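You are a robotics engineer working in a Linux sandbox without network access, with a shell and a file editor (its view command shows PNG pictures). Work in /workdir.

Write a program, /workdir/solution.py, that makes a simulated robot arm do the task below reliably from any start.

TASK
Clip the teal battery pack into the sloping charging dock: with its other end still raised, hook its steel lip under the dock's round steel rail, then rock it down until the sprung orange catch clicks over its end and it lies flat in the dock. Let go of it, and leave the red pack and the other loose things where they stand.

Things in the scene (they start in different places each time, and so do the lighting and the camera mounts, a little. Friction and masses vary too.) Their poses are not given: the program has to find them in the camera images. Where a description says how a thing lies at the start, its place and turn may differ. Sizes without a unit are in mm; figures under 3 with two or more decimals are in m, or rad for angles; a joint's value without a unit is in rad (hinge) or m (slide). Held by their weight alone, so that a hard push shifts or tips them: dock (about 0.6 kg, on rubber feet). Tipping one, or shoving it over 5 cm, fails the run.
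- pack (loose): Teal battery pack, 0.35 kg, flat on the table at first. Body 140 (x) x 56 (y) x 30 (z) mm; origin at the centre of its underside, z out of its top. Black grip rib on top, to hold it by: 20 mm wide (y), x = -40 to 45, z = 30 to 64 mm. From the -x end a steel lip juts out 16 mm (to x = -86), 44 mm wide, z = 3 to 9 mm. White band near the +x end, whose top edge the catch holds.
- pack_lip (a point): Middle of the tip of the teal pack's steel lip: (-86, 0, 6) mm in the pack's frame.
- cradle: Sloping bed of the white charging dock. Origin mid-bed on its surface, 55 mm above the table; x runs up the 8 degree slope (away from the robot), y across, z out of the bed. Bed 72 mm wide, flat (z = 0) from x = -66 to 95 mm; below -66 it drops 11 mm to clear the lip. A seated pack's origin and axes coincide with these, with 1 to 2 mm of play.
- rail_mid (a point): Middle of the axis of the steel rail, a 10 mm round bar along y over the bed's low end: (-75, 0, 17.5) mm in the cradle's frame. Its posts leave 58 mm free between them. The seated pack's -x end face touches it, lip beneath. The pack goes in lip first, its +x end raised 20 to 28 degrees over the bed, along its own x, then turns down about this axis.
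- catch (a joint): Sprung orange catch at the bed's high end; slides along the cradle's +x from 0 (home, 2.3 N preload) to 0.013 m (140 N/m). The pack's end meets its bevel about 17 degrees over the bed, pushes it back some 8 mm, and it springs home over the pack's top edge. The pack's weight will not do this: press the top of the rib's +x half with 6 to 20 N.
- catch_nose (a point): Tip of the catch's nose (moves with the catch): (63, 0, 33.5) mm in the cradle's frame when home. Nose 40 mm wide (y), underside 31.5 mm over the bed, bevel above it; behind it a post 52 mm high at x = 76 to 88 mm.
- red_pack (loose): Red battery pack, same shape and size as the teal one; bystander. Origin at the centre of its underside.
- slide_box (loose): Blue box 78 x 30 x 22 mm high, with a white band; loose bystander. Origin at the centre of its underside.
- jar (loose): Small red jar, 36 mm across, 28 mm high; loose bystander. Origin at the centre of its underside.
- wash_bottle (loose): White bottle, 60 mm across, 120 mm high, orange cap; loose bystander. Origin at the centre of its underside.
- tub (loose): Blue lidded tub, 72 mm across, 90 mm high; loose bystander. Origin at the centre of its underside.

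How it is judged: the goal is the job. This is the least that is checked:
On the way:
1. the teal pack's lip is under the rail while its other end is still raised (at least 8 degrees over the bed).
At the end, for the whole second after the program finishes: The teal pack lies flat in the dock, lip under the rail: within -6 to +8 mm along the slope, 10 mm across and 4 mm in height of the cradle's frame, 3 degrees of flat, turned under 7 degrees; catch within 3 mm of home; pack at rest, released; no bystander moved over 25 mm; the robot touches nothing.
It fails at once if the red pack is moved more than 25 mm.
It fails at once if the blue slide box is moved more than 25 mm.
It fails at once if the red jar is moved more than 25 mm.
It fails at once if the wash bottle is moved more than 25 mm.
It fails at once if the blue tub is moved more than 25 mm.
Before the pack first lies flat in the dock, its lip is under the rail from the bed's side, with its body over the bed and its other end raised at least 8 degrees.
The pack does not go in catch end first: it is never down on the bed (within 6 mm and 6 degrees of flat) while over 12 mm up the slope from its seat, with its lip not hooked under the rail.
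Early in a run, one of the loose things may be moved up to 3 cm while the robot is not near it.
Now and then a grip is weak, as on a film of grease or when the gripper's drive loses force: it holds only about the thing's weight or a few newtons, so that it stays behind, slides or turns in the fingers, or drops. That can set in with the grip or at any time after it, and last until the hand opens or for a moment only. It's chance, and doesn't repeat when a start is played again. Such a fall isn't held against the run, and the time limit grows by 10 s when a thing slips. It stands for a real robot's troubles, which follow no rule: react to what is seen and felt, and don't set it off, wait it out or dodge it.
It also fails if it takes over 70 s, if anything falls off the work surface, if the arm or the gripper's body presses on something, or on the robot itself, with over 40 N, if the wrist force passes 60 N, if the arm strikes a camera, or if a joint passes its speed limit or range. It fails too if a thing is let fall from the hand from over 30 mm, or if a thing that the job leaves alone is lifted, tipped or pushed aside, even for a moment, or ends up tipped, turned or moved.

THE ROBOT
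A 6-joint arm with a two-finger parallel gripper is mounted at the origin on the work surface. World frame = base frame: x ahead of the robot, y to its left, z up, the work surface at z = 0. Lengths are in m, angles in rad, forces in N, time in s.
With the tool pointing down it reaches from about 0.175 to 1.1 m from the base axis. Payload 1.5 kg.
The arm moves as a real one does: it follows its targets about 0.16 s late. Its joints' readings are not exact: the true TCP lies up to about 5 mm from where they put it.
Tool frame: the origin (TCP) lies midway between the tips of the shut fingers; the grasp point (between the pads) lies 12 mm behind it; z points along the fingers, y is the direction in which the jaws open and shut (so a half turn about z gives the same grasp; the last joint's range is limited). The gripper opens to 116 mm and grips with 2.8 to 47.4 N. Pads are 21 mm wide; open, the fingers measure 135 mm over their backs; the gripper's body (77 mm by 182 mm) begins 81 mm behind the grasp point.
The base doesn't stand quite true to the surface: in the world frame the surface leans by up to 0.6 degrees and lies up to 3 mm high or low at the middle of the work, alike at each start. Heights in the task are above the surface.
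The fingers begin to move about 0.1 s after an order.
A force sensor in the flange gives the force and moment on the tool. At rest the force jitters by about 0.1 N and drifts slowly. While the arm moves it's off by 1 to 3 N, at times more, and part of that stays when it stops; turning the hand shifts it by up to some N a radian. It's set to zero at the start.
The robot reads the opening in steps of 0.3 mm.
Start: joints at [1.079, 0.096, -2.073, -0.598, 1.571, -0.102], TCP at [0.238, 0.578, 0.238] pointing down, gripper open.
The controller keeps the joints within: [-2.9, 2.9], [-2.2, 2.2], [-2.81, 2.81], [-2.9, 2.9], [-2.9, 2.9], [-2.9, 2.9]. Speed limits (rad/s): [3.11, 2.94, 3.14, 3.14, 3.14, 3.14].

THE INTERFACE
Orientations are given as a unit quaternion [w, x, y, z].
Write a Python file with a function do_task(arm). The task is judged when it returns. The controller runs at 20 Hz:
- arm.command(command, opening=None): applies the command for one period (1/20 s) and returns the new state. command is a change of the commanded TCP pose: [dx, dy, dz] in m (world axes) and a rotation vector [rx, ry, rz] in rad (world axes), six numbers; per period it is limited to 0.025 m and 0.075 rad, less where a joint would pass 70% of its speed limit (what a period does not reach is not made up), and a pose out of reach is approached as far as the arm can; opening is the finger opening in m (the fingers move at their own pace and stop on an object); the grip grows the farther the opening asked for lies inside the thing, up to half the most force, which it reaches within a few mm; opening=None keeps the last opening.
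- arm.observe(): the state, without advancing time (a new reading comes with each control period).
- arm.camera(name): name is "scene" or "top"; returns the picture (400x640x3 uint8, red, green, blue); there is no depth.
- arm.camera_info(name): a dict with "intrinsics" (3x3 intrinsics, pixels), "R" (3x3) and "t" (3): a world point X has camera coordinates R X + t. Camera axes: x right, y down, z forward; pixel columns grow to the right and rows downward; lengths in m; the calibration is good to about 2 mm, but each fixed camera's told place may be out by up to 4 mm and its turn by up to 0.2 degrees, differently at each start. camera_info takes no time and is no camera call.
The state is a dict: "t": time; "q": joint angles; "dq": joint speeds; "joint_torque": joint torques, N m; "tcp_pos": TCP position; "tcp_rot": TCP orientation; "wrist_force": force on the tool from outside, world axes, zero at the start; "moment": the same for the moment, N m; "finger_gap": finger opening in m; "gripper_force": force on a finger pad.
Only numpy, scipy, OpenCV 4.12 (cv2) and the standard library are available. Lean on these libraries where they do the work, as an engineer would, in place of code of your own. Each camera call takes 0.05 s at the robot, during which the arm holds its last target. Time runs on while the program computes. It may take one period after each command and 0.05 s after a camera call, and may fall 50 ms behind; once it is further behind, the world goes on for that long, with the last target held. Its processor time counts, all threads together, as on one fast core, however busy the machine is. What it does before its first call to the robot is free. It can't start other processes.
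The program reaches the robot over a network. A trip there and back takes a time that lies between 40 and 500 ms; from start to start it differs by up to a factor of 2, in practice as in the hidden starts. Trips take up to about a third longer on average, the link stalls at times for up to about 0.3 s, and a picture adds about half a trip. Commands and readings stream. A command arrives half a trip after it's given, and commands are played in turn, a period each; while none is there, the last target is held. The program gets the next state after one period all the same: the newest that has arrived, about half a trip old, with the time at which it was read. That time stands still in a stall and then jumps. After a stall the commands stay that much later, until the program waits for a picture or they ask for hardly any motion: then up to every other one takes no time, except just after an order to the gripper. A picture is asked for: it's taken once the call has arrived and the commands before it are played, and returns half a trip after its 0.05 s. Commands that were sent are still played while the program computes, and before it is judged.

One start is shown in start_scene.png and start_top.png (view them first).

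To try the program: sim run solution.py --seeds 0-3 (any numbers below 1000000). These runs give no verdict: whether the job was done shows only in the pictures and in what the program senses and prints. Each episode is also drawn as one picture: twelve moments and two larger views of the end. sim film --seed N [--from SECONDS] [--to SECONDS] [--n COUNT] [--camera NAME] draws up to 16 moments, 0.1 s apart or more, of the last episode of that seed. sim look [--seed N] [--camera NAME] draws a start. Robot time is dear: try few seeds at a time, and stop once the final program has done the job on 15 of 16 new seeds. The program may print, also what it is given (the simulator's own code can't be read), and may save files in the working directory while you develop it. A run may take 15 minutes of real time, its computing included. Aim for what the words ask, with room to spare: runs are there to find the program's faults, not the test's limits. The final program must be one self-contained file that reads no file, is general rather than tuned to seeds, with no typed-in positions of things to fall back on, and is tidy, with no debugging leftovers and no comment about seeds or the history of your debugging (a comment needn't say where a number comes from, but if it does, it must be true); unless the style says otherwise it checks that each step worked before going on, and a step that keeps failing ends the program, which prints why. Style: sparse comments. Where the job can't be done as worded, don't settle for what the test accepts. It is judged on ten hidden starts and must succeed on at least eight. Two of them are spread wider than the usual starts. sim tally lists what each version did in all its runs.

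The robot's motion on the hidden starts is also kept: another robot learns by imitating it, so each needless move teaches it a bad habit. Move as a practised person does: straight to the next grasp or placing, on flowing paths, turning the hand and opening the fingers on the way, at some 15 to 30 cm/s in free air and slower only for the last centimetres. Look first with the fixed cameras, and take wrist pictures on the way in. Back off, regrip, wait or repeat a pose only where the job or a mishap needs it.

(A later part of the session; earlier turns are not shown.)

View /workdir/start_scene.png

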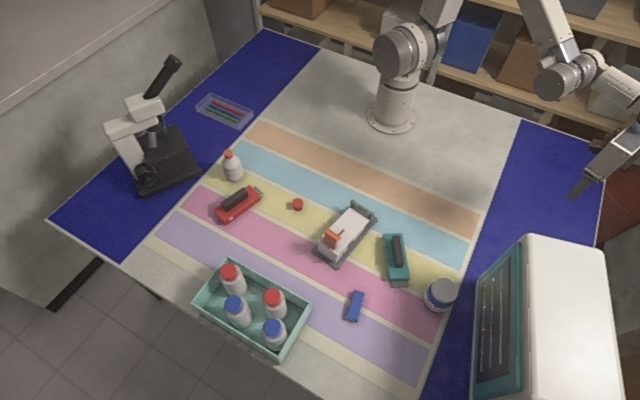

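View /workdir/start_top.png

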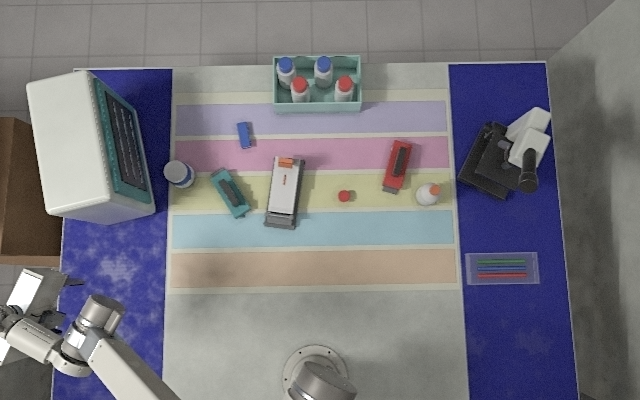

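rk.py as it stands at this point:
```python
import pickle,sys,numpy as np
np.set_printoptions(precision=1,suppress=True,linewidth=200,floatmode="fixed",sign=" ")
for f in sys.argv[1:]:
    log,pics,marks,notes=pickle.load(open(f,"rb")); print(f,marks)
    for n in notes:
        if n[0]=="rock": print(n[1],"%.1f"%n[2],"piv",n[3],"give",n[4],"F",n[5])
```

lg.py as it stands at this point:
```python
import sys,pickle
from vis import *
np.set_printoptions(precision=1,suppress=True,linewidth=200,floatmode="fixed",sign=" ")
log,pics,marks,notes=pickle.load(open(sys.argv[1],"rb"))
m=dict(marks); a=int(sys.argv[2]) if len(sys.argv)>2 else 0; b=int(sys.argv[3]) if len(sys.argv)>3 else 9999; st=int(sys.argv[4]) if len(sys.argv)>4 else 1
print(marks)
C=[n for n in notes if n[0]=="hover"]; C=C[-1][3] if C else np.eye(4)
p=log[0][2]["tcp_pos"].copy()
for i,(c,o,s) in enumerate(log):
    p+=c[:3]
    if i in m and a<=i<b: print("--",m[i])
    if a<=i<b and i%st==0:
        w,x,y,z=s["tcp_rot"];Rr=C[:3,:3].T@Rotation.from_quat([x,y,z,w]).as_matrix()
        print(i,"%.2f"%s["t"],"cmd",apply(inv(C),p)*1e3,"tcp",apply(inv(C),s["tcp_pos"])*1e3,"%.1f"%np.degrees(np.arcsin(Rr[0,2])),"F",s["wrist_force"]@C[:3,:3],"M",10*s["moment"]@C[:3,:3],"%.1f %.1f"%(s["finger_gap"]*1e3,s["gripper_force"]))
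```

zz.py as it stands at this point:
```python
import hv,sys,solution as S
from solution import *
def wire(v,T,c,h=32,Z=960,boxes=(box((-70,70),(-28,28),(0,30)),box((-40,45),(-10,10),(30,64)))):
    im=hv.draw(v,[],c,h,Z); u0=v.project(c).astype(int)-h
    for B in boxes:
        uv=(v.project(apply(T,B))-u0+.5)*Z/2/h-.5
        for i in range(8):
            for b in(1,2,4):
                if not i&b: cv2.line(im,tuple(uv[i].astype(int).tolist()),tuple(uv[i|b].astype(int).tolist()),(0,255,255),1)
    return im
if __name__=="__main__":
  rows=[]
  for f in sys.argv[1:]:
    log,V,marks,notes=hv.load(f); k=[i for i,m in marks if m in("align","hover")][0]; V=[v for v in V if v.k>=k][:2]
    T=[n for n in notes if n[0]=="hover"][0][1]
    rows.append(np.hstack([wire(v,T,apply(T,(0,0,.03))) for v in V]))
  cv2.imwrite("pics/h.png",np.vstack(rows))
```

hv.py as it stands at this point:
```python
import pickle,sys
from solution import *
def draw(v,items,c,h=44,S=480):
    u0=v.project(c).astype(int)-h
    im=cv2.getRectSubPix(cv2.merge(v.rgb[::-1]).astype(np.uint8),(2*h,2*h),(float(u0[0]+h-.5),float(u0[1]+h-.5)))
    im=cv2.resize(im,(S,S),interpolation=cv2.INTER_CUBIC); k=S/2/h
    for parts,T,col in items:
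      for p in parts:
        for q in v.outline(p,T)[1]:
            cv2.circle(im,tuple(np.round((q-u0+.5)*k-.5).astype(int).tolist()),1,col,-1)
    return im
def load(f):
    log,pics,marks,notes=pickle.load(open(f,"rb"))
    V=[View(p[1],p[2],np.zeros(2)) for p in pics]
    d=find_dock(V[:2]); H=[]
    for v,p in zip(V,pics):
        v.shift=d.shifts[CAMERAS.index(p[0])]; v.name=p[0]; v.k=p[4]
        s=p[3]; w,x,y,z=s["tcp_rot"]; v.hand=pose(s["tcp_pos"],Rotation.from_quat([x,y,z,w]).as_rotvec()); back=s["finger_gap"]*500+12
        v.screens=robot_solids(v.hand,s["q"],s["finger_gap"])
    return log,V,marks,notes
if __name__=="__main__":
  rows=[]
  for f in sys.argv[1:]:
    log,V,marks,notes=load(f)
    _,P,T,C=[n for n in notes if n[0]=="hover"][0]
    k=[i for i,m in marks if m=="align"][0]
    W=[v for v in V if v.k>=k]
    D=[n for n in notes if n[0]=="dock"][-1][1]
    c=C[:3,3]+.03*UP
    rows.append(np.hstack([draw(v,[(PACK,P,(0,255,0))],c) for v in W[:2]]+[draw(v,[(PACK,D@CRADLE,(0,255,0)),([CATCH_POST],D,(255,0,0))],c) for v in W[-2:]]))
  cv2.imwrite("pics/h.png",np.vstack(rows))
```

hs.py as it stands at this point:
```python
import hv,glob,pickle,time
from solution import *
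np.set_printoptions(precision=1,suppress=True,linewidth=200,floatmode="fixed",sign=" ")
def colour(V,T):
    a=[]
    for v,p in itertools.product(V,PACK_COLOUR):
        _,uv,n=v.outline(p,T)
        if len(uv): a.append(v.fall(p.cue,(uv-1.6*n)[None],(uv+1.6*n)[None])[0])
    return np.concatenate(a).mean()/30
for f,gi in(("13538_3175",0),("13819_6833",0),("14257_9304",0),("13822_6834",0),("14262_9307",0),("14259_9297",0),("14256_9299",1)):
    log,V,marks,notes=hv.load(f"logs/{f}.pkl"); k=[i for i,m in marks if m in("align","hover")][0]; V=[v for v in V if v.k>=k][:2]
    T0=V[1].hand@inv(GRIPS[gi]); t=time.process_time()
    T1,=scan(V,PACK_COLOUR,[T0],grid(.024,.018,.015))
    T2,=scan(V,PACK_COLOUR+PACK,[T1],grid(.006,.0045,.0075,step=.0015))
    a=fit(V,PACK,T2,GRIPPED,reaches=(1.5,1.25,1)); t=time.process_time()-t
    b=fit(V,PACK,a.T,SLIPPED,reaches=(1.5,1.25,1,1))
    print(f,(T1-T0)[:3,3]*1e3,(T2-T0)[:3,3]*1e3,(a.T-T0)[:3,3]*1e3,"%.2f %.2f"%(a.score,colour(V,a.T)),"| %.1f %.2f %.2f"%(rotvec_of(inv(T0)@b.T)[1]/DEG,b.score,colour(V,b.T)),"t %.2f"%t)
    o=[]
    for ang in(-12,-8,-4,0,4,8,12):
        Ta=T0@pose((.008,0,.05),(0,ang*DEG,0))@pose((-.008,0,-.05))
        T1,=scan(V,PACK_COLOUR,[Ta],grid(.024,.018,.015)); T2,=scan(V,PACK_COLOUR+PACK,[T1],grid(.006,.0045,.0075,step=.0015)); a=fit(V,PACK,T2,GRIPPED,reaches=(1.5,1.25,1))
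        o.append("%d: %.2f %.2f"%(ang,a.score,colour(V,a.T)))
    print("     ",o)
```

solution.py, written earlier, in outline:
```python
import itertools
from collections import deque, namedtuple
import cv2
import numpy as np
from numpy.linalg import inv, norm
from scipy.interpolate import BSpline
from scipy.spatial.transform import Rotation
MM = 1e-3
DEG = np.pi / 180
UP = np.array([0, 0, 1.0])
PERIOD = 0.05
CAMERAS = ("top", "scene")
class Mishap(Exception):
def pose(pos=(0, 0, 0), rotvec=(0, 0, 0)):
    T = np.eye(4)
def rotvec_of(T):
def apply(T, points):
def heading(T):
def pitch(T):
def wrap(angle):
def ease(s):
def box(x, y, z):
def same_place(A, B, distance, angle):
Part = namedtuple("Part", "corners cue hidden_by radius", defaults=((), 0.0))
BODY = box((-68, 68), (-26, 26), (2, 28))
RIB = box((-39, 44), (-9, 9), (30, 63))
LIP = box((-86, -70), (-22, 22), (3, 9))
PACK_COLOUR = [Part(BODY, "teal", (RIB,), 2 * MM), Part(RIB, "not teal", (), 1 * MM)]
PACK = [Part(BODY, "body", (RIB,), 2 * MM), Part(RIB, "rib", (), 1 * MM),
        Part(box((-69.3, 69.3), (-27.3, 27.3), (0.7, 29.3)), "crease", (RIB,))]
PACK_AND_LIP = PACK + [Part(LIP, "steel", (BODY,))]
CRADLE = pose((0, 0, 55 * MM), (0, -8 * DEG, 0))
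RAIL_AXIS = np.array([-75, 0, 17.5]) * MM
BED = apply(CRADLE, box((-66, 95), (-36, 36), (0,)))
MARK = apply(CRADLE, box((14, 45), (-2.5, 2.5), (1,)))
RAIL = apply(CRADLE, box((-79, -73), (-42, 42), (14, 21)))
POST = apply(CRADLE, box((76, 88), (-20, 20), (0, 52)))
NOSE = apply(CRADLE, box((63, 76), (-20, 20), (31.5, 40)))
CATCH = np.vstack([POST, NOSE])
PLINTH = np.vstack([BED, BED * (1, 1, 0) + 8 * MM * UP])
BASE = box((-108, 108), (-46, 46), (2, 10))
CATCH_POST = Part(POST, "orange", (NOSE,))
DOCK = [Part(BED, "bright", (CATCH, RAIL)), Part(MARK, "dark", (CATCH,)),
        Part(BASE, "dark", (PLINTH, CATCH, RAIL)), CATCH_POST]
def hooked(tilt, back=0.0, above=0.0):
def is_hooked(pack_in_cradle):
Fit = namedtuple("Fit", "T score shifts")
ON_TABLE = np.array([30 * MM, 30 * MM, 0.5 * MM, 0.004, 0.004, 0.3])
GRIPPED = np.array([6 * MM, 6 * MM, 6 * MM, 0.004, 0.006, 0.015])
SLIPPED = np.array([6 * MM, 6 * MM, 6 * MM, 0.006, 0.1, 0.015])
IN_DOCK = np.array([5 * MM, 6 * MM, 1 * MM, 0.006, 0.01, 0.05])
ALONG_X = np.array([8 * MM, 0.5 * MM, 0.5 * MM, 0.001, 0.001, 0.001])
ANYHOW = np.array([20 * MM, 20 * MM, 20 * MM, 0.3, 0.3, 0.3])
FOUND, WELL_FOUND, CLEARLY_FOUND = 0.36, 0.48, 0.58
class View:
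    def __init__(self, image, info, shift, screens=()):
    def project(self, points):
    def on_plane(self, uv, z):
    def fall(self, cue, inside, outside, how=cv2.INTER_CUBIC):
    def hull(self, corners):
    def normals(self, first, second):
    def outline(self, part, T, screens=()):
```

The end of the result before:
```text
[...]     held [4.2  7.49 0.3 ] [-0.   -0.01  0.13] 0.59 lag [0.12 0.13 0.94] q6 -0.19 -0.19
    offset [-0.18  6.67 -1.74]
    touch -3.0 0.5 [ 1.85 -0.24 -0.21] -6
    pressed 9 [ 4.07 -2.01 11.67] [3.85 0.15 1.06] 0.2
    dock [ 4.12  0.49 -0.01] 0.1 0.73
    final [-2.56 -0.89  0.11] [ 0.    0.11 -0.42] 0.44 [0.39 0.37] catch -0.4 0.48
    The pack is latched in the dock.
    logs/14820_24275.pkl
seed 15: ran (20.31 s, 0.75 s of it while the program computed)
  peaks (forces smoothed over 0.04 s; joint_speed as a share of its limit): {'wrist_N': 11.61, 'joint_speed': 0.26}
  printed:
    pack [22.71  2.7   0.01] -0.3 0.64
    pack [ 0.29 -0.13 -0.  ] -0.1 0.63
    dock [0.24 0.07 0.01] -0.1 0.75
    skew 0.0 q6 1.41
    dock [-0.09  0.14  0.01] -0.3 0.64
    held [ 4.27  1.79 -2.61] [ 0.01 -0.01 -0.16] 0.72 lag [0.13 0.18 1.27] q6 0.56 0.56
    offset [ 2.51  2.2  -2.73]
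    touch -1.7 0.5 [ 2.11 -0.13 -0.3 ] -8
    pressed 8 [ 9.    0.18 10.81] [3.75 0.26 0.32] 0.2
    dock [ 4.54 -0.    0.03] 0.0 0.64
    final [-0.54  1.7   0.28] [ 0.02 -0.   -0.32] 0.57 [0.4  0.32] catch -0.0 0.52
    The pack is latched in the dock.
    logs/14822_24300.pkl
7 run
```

```bash
cd /workdir; cat > pk.py <<'E'
import pickle,sys,numpy as np
for f in sys.argv[1:]:
    log,pics,marks,notes=pickle.load(open(f,"rb")); F=np.array([s["wrist_force"] for _,_,s in log]); m=marks+[(len(log),"")]
    print(f," ".join("%s:%d/%.0f"%(n,a,np.linalg.norm(F[a:b]-F[a],axis=1).max()) for (a,n),(b,_) in zip(m,m[1:]) if b>a))
E
python3 pk.py logs/14794* logs/1480* logs/1481* logs/1482*; python3 rk.py logs/14807_22751.pkl logs/14819_24100.pkl logs/14813_22753.pkl; python3 lg.py logs/14794_21933.pkl 232 270 2;  python3 zz.py logs/14807_22751.pkl; cp pics/h.png pics/h1.png; python3 hv.py logs/14807_22751.pkl logs/14808_22749.pkl;  python3 -c "
import cv2,numpy as np;cv2.imwrite('pics/h.png',np.vstack([cv2.imread('pics/h1.png'),cv2.imread('pics/h.png')]))"
```

View /workdir/pics/h.png

```text
logs/14794_21933.pkl approach:0/5 grasp:61/2 close:81/2 carry:91/11 align:161/1 hook:164/3 rock:214/8 press:252/24 release:257/29
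logs/14807_22751.pkl approach:0/4 grasp:75/2 close:95/2 carry:106/8 align:153/2 hook:156/10 rock:206/11 press:244/13 release:250/27
logs/14808_22749.pkl approach:0/4 grasp:58/3 close:78/5 carry:88/10 align:156/1 hook:159/3 rock:202/10 press:240/10 release:246/25
logs/14808_22752.pkl approach:0/3 grasp:69/2 close:91/2 carry:102/11 align:165/2 hook:168/2 rock:216/7 press:254/20 release:259/22
logs/14813_22753.pkl approach:0/2 grasp:70/2 close:91/3 carry:101/10 align:168/1 hook:171/5 rock:222/23 release:245/25 grasp:270/2 close:288/3 rock:299/9 press:332/4 release:340/14
logs/14819_24100.pkl approach:0/4 grasp:55/2 close:75/4 carry:86/10 align:127/1 hook:130/3 rock:189/7 press:227/13 release:235/20
logs/14820_24275.pkl approach:0/3 grasp:81/3 close:101/3 carry:112/12 align:171/1 hook:174/2 rock:233/17 press:271/7 release:280/11
logs/14822_24300.pkl approach:0/4 grasp:88/1 close:109/4 carry:123/8 align:190/1 hook:193/2 rock:244/9 press:282/10 release:290/13
logs/14807_22751.pkl [(0, 'approach'), (75, 'grasp'), (95, 'close'), (106, 'carry'), (153, 'align'), (156, 'hook'), (206, 'rock'), (244, 'press'), (250, 'release')]
3 24.3 piv [-0.9  0.0  0.4] give [ 0.1  0.0  0.0] F [ 6.1  0.8  8.4]
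6 24.3 piv [-0.9 -0.0  0.4] give [ 0.3  0.0  0.0] F [ 6.6  1.3  8.5]
9 23.9 piv [-1.1 -0.2  0.4] give [ 0.4  0.0  0.0] F [ 4.8  1.0  7.4]
12 23.1 piv [-0.8 -0.4  0.4] give [ 0.4  0.0  0.0] F [ 0.4  0.6  3.4]
15 21.8 piv [ 0.2 -0.0  0.8] give [ 0.4  0.0 -0.0] F [-0.5 -0.4  1.2]
18 19.9 piv [ 1.6 -0.2  1.7] give [ 0.4  0.0 -0.1] F [-4.1 -0.3  3.3]
21 17.6 piv [ 1.8 -0.1  1.9] give [ 0.2  0.0 -0.3] F [-3.6  0.1  3.0]
24 14.9 piv [ 2.1 -0.1  2.0] give [ 0.0  0.1 -0.4] F [-3.0 -0.0  4.3]
27 12.7 piv [ 3.0 -0.3  2.5] give [-0.2  0.1 -0.6] F [-0.1 -1.1  2.3]
30 9.3 piv [ 2.8 -0.3  2.2] give [-0.5  0.1 -0.9] F [-0.7 -0.9  2.0]
33 7.0 piv [ 2.8 -0.3  2.2] give [-0.8  0.1 -1.1] F [-1.2 -0.9  2.8]
36 4.7 piv [ 2.8 -0.3  2.0] give [-1.0  0.2 -1.3] F [-1.0 -0.9  3.7]
logs/14819_24100.pkl [(0, 'approach'), (55, 'grasp'), (75, 'close'), (86, 'carry'), (127, 'align'), (130, 'hook'), (189, 'rock'), (227, 'press'), (235, 'release')]
3 24.2 piv [-1.0  0.2  0.2] give [ 0.0  0.0  0.0] F [ 3.1  0.4  2.3]
6 24.2 piv [-1.2  0.2  0.1] give [ 0.0  0.0  0.0] F [ 3.5  0.2  2.6]
9 23.9 piv [-1.3  0.0  0.1] give [ 0.0  0.0  0.0] F [ 3.4  1.1  2.1]
12 22.8 piv [-1.0 -0.2 -0.0] give [ 0.0  0.0  0.0] F [-0.3  0.3 -0.5]
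15 21.4 piv [ 0.6 -0.2  1.1] give [ 0.0  0.0 -0.0] F [-0.5 -0.2  0.2]
18 19.5 piv [ 1.2 -0.2  1.4] give [-0.0  0.0 -0.1] F [-1.0 -0.1  0.3]
21 17.0 piv [ 0.8 -0.1  1.4] give [-0.1  0.1 -0.3] F [-3.6 -1.0  3.2]
24 14.3 piv [ 1.0 -0.0  1.5] give [-0.1  0.1 -0.4] F [-2.7 -0.6  3.9]
27 11.5 piv [ 1.2 -0.1  1.6] give [-0.2  0.1 -0.5] F [ 0.1 -0.9  1.3]
30 10.5 piv [ 1.4 -0.1  1.6] give [-0.3  0.1 -0.6] F [-0.3 -1.6  1.4]
33 6.4 piv [ 1.4 -0.1  1.6] give [-0.4  0.1 -0.8] F [-0.3 -1.6  1.4]
36 5.1 piv [ 1.8  0.0  1.6] give [-0.6  0.1 -0.9] F [-1.1 -0.6  1.2]
logs/14813_22753.pkl [(0, 'approach'), (70, 'grasp'), (91, 'close'), (101, 'carry'), (168, 'align'), (171, 'hook'), (222, 'rock'), (245, 'release'), (270, 'grasp'), (288, 'close'), (299, 'rock'), (332, 'press'), (340, 'release')]
3 24.2 piv [-1.1  0.7  0.1] give [ 0.0  0.0  0.0] F [ 4.0 -1.6  3.5]
6 24.2 piv [-1.2  0.8  0.1] give [ 0.0  0.0  0.0] F [ 4.1 -1.6  3.5]
9 23.6 piv [-2.0  1.1 -0.0] give [ 0.0  0.0  0.0] F [ 3.4 -0.3  3.2]
12 22.5 piv [-1.2  1.0  0.5] give [ 0.0  0.0  0.0] F [ 0.1 -0.2  0.1]
15 20.9 piv [ 0.3  0.9  1.2] give [ 0.1 -0.1 -0.0] F [-1.4  0.4  0.3]
18 18.9 piv [ 2.2  1.4  2.3] give [-0.0 -0.3 -0.2] F [-1.0 -0.2  0.4]
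21 16.3 piv [ 4.0  2.0  3.4] give [-0.3 -0.5 -0.5] F [-3.4 -2.2  7.6]
3 19.6 piv [ 2.4  4.2 -2.9] give [ 0.0  0.0  0.0] F [-2.6 -0.0  2.5]
6 19.6 piv [ 2.6  4.2 -3.1] give [ 0.0  0.0  0.0] F [-2.6 -0.2  2.7]
9 19.2 piv [ 2.2  3.0 -2.7] give [ 0.0  0.0  0.0] F [-0.9  2.1  0.4]
12 18.3 piv [ 1.2  0.1 -0.0] give [ 0.0  0.0 -0.0] F [-1.0  0.1 -3.1]
15 16.7 piv [-0.1  0.9  1.4] give [ 0.0 -0.1 -0.1] F [-2.7 -0.5 -1.8]
18 14.3 piv [ 0.3  0.8  1.7] give [ 0.1 -0.2 -0.2] F [-4.2 -0.5 -0.3]
21 12.0 piv [ 1.6  0.5  2.0] give [ 0.0 -0.3 -0.4] F [-4.6 -1.9  2.4]
24 10.1 piv [ 2.1  0.5  2.2] give [-0.2 -0.3 -0.6] F [-0.3  0.2 -0.9]
27 6.7 piv [ 2.8  0.6  2.1] give [-0.4 -0.4 -0.8] F [-1.0 -0.3  2.7]
30 5.0 piv [ 3.3  0.7  2.3] give [-0.7 -0.5 -1.0] F [ 0.0 -1.1  4.0]
33 2.7 piv [ 4.0  0.8  1.8] give [-1.1 -0.6 -1.2] F [ 3.5 -0.6  6.4]
[(0, 'approach'), (61, 'grasp'), (81, 'close'), (91, 'carry'), (161, 'align'), (164, 'hook'), (214, 'rock'), (252, 'press'), (257, 'release')]
232 13.66 cmd [ 6.0 -3.3 57.5] tcp [-0.1 -3.0 66.1] 18.1 F [-7.2 -2.8 -0.9] M [-0.6 10.6  1.0] 20.1 23.4
234 13.75 cmd [ 7.2 -3.3 54.6] tcp [ 1.1 -2.9 64.0] 16.5 F [-6.4 -2.3 -0.5] M [-0.3 10.3  0.7] 20.1 23.4
236 13.85 cmd [ 8.3 -3.3 51.8] tcp [ 2.5 -2.9 61.4] 14.7 F [-6.5 -2.9 -0.8] M [-0.6 10.3  0.4] 20.1 23.4
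238 13.96 cmd [ 8.9 -3.1 47.9] tcp [ 4.2 -3.1 58.8] 12.7 F [-8.3 -3.6  1.3] M [-2.8  8.6 -1.3] 19.8 23.8
240 14.06 cmd [ 8.3 -2.5 42.1] tcp [ 5.9 -3.0 56.2] 10.9 F [-3.9 -2.4 -2.2] M [-0.8  5.4  0.2] 19.8 23.7
242 14.14 cmd [ 8.9 -2.5 39.7] tcp [ 7.1 -3.0 53.8] 9.3 F [-4.1 -2.9 -1.4] M [-1.0  4.8  0.1] 19.8 23.7
244 14.26 cmd [ 9.3 -2.5 37.6] tcp [ 8.4 -2.9 50.6] 7.2 F [-3.8 -2.8 -1.5] M [-1.0  3.8  0.2] 19.8 23.7
246 14.36 cmd [ 9.6 -2.5 35.9] tcp [ 9.4 -2.9 48.3] 5.5 F [-4.0 -3.0 -2.0] M [-0.9  4.2  0.2] 19.8 23.7
248 14.46 cmd [ 9.7 -2.5 34.7] tcp [10.3 -2.9 45.9] 4.0 F [-4.3 -1.9 -1.4] M [-0.8  2.9  0.5] 19.8 23.7
250 14.55 cmd [ 9.7 -2.5 34.0] tcp [10.9 -2.9 43.8] 2.8 F [-3.6 -2.8 -1.0] M [-0.8  1.4  0.3] 19.8 23.7
-- press
252 14.59 cmd [ 9.0 -2.4 33.4] tcp [11.2 -2.9 42.8] 2.3 F [-2.7 -2.1 -0.1] M [-0.7  0.0  0.6] 19.8 23.7
254 14.59 cmd [ 9.0 -2.4 33.4] tcp [11.2 -2.9 42.8] 2.3 F [-2.7 -2.1 -0.1] M [-0.7  0.0  0.6] 19.8 23.7
256 14.86 cmd [ 9.0 -2.4 33.4] tcp [12.8 -3.2 38.0] 0.2 F [-9.7  1.3 22.7] M [ 11.3  15.8   0.6] 19.8 23.8
-- release
258 14.96 cmd [ 9.0 -2.6 34.5] tcp [13.0 -3.4 37.9] 0.0 F [-12.4   3.1  28.7] M [ 15.2  20.2   0.3] 19.8 23.8
260 15.06 cmd [ 8.9 -2.8 35.9] tcp [13.0 -3.4 37.9] -0.0 F [-12.4   3.7  30.4] M [ 17.0  20.7   0.2] 19.8 23.8
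262 15.16 cmd [ 8.9 -2.9 36.6] tcp [13.0 -3.4 37.9] -0.0 F [-11.8   4.3  30.6] M [ 17.6  20.0   0.3] 19.8 23.8
264 15.26 cmd [ 8.9 -3.0 36.8] tcp [11.6 -3.2 36.8] -0.3 F [-2.2 -2.4  1.0] M [-0.8  1.2  0.6] 23.5 0.0
266 15.35 cmd [ 8.9 -3.0 39.7] tcp [11.0 -3.0 36.4] -0.4 F [-3.7 -2.7  0.6] M [-0.7  2.2  0.4] 34.0 0.0
268 15.46 cmd [ 8.7 -2.9 52.1] tcp [11.0 -2.9 36.3] -0.5 F [-3.7 -2.7  0.6] M [-0.8  2.0  0.4] 43.0 0.0
```

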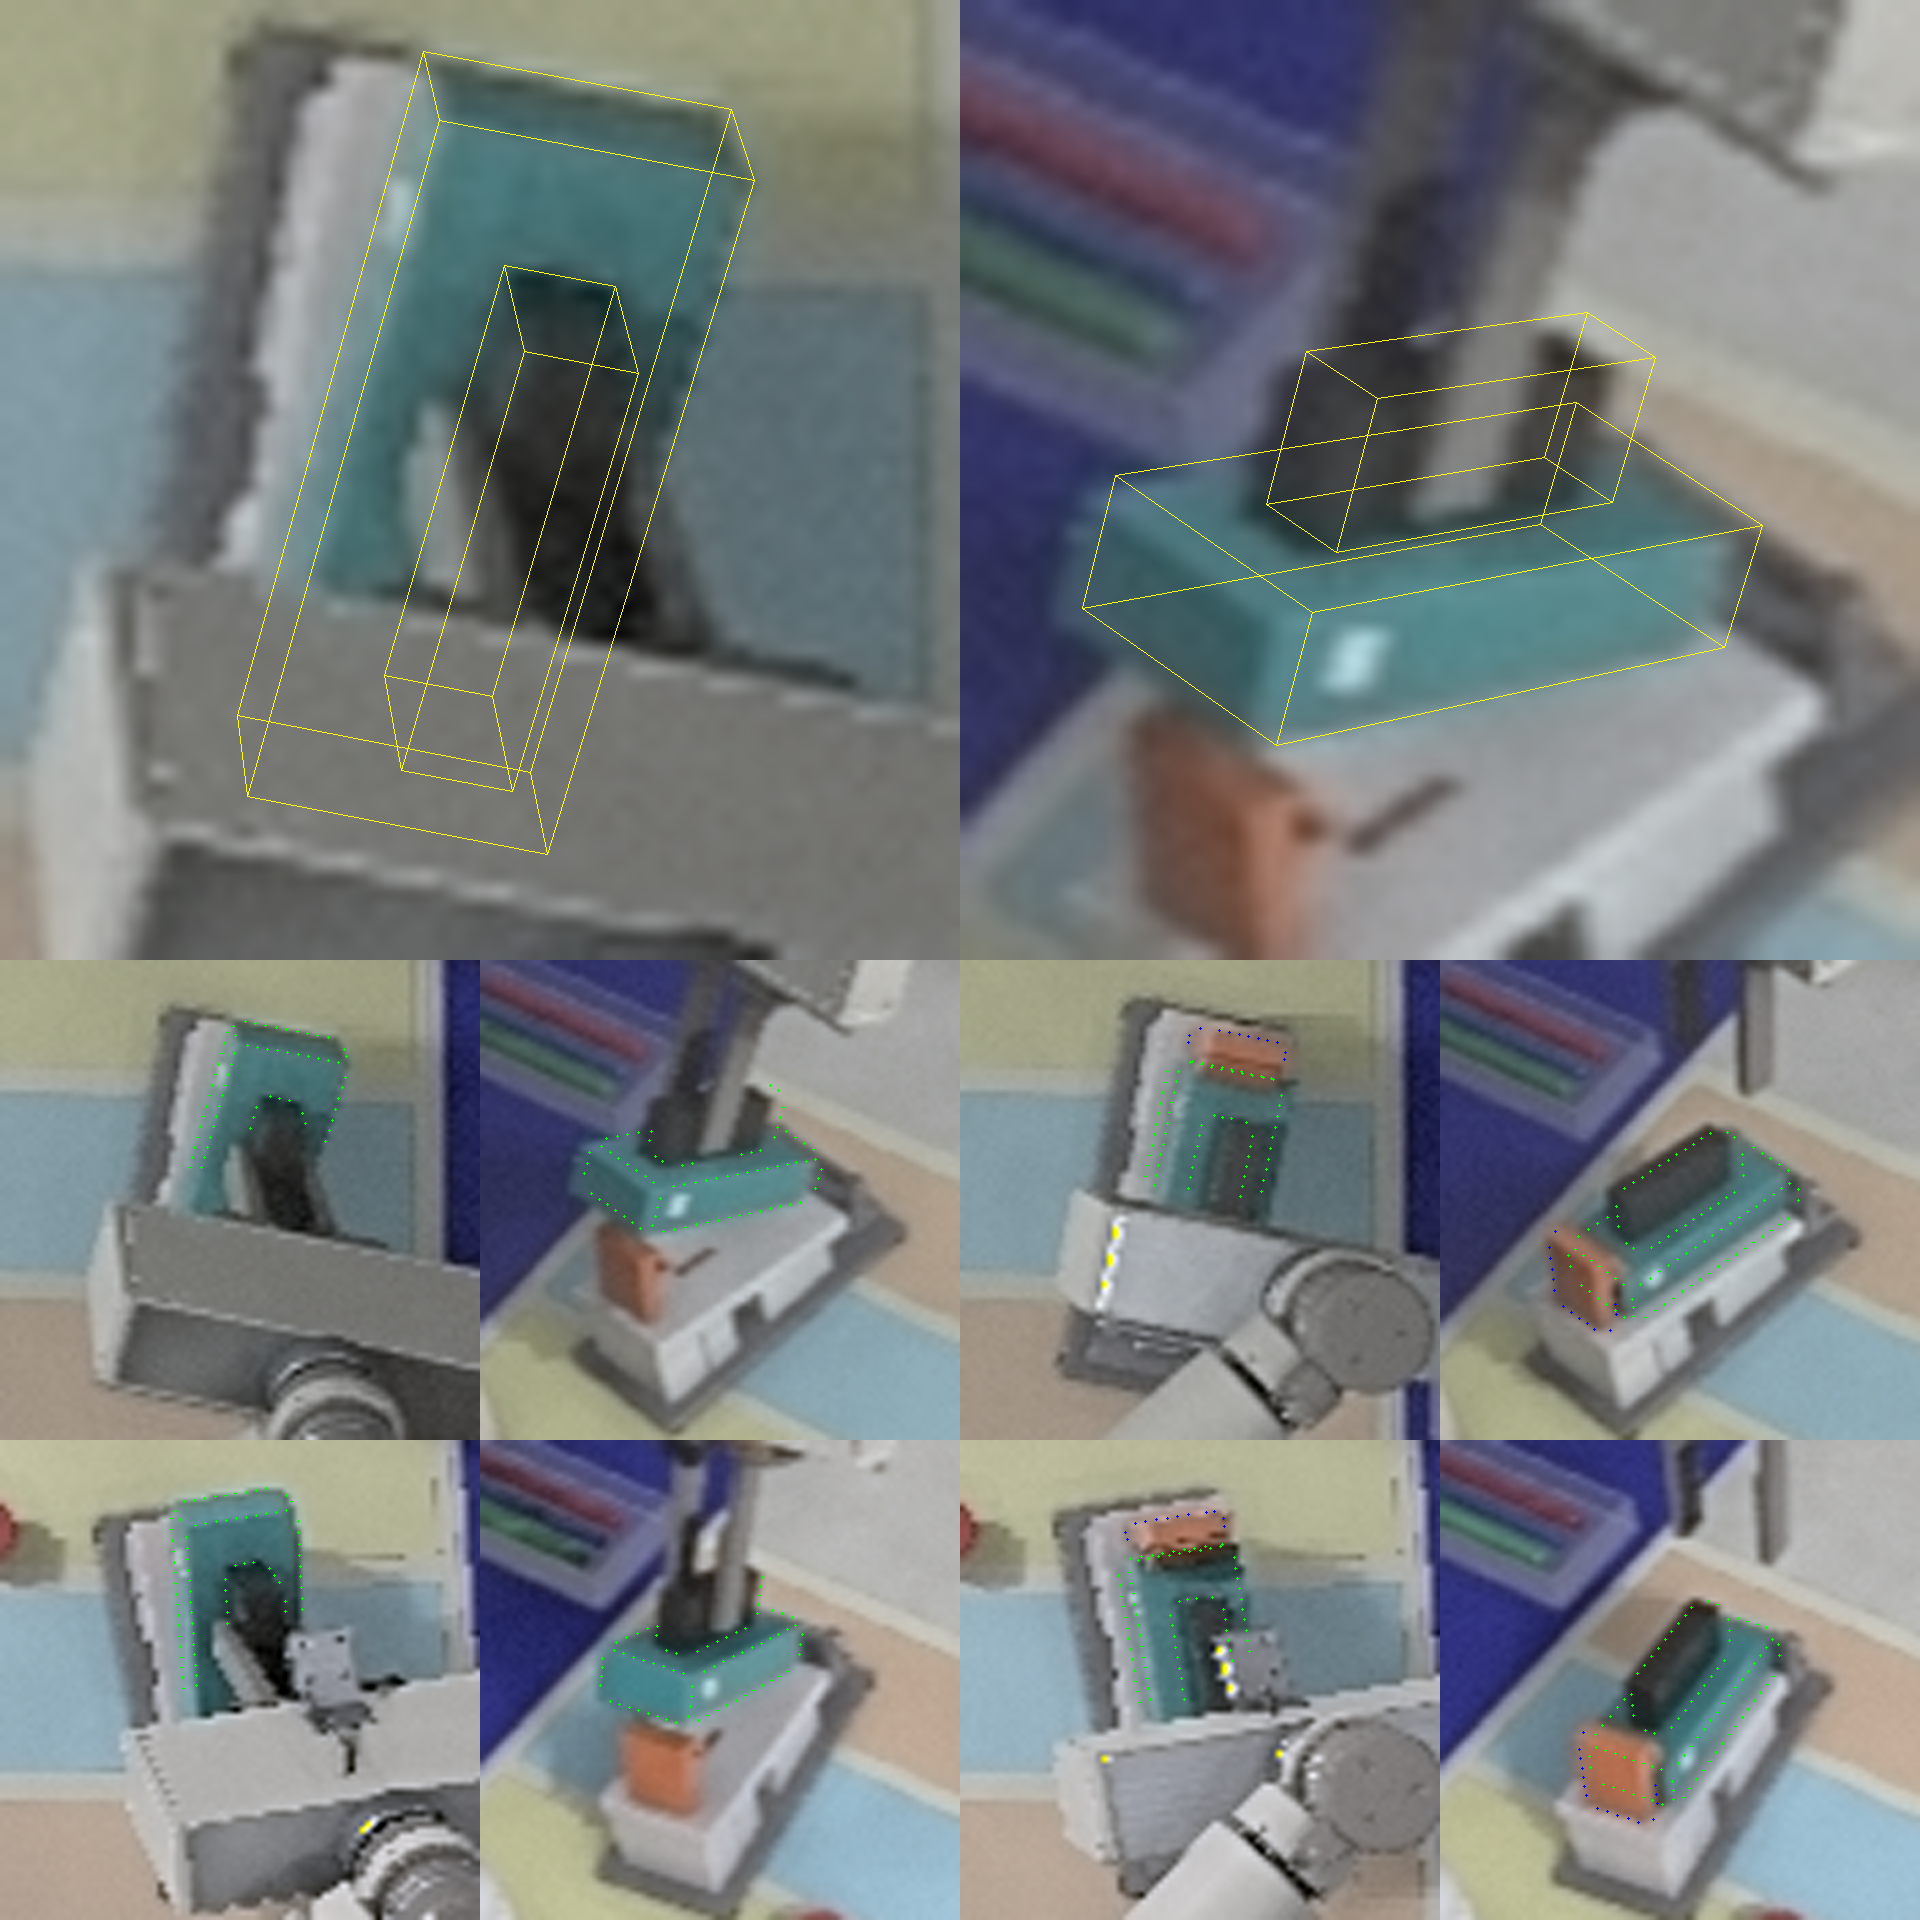

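```bash
cd /workdir; cat > hs.py <<'E'
import hv,glob,pickle,time,sys
from solution import *
np.set_printoptions(precision=1,suppress=True,linewidth=200,floatmode="fixed",sign=" ")
for f in sorted(glob.glob("logs/146[6-9]*")+glob.glob("logs/14[78]*")):
    log,V,marks,notes=hv.load(f)
    if not any(m=="align" for _,m in marks): continue
    k=[i for i,m in marks if m=="align"][0]; W=[v for v in V if v.k>=k][:2]
    _,P,hand,C=[n for n in notes if n[0]=="hover"][0]
    a=fit_pack(W,P,GRIPPED,reaches=(1.5,1.25,1)); out=[]
    for v in W:
        ax=[v.R[0],v.R[1]]; g=grid(.009,.009,0,step=.001); mv=g[:,:1]*ax[0]+g[:,1:2]*ax[1]
        T,=scan([v],PACK_COLOUR+PACK,[P],mv); b=fit([v],PACK,T,np.array([1e-4]*3+[.004,.006,.01]),2.,reaches=(1.5,1.25,1))
        out.append((v.project(b.T[:3,3])+b.shifts[0]-v.shift-v.project(P[:3,3]),round(b.score,2)))
    print(f[5:],C[:2,3]*1e3,"%.2f"%a.score,"moved",(W[1].hand-W[0].hand)[:3,3]*1e3,*out[0],*out[1],"shifts",W[0].shift,W[1].shift)
E
python3 hs.py
```

```text
14678_17172.pkl [ 519.8 -184.0] 0.69 moved [-0.3 -1.4  0.1] [-1.8  2.7] 0.57 [-0.3  0.1] 0.77 shifts [ 0.1 -1.3] [ 0.6 -1.5]
14691_18117.pkl [ 576.4 -263.6] 0.73 moved [ 0.0 -1.2 -0.3] [-0.2  0.1] 0.77 [-0.5  0.1] 0.78 shifts [-0.2  0.3] [-0.5 -0.0]
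14692_18118.pkl [ 634.0 -155.5] 0.67 moved [ 0.3 -1.0 -0.6] [-1.8 -0.2] 0.85 [-0.1  0.1] 0.77 shifts [ 0.5 -0.5] [ 0.6 -0.2]
14693_18114.pkl [ 602.2  298.4] 0.65 moved [-0.2  1.2  0.1] [ 0.0 -0.0] 0.8 [ 0.3  0.2] 0.56 shifts [ 0.8 -0.1] [ 0.3 -0.9]
14696_18242.pkl [ 434.6  348.0] 0.67 moved [ 0.7  0.4 -0.0] [ 0.3  0.0] 0.83 [ 0.5  0.1] 0.62 shifts [-0.1  0.5] [-0.3  0.3]
14794_21933.pkl [ 535.6 -280.8] 0.62 moved [-0.0 -1.3  0.1] [-0.3  0.2] 0.68 [-0.7 -0.1] 0.69 shifts [ 0.3  0.4] [-0.1  0.7]
14807_22751.pkl [ 411.9 -305.2] 0.58 moved [-0.0 -2.1  0.7] [-0.0  0.0] 0.73 [-2.3  0.5] 0.72 shifts [ 0.4  0.3] [ 0.3  0.9]
14808_22749.pkl [ 416.6 -284.7] 0.76 moved [-0.6 -1.0 -0.6] [-0.2  0.1] 0.8 [-0.5  0.1] 0.79 shifts [ 0.4 -0.8] [ 0.9 -0.3]
14808_22752.pkl [ 548.5 -282.4] 0.73 moved [-0.4 -0.6 -0.9] [-0.1  0.0] 0.8 [-0.4  0.1] 0.74 shifts [-0.0  0.3] [-0.4  0.3]
14813_22753.pkl [ 446.4  315.7] 0.59 moved [-0.1  1.3 -0.1] [ 0.2 -0.2] 0.71 [ 0.2  0.0] 0.52 shifts [-0.1  0.3] [-0.3 -0.3]
14819_24100.pkl [ 516.0 -194.7] 0.52 moved [ 0.1 -1.4 -0.3] [-1.1 -0.1] 0.61 [-1.1  0.5] 0.7 shifts [-0.0 -0.6] [ 0.2 -0.6]
14820_24275.pkl [ 626.2   66.2] 0.60 moved [ 0.5  0.1 -0.4] [-0.5  0.1] 0.75 [-0.5  0.2] 0.63 shifts [ 0.1  0.2] [-0.0 -0.0]
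14822_24300.pkl [ 460.9  196.4] 0.72 moved [ 0.8  1.3  0.3] [ 0.2 -0.0] 0.75 [ 0.3 -0.1] 0.75 shifts [-0.3  0.1] [-0.1  0.0]
```

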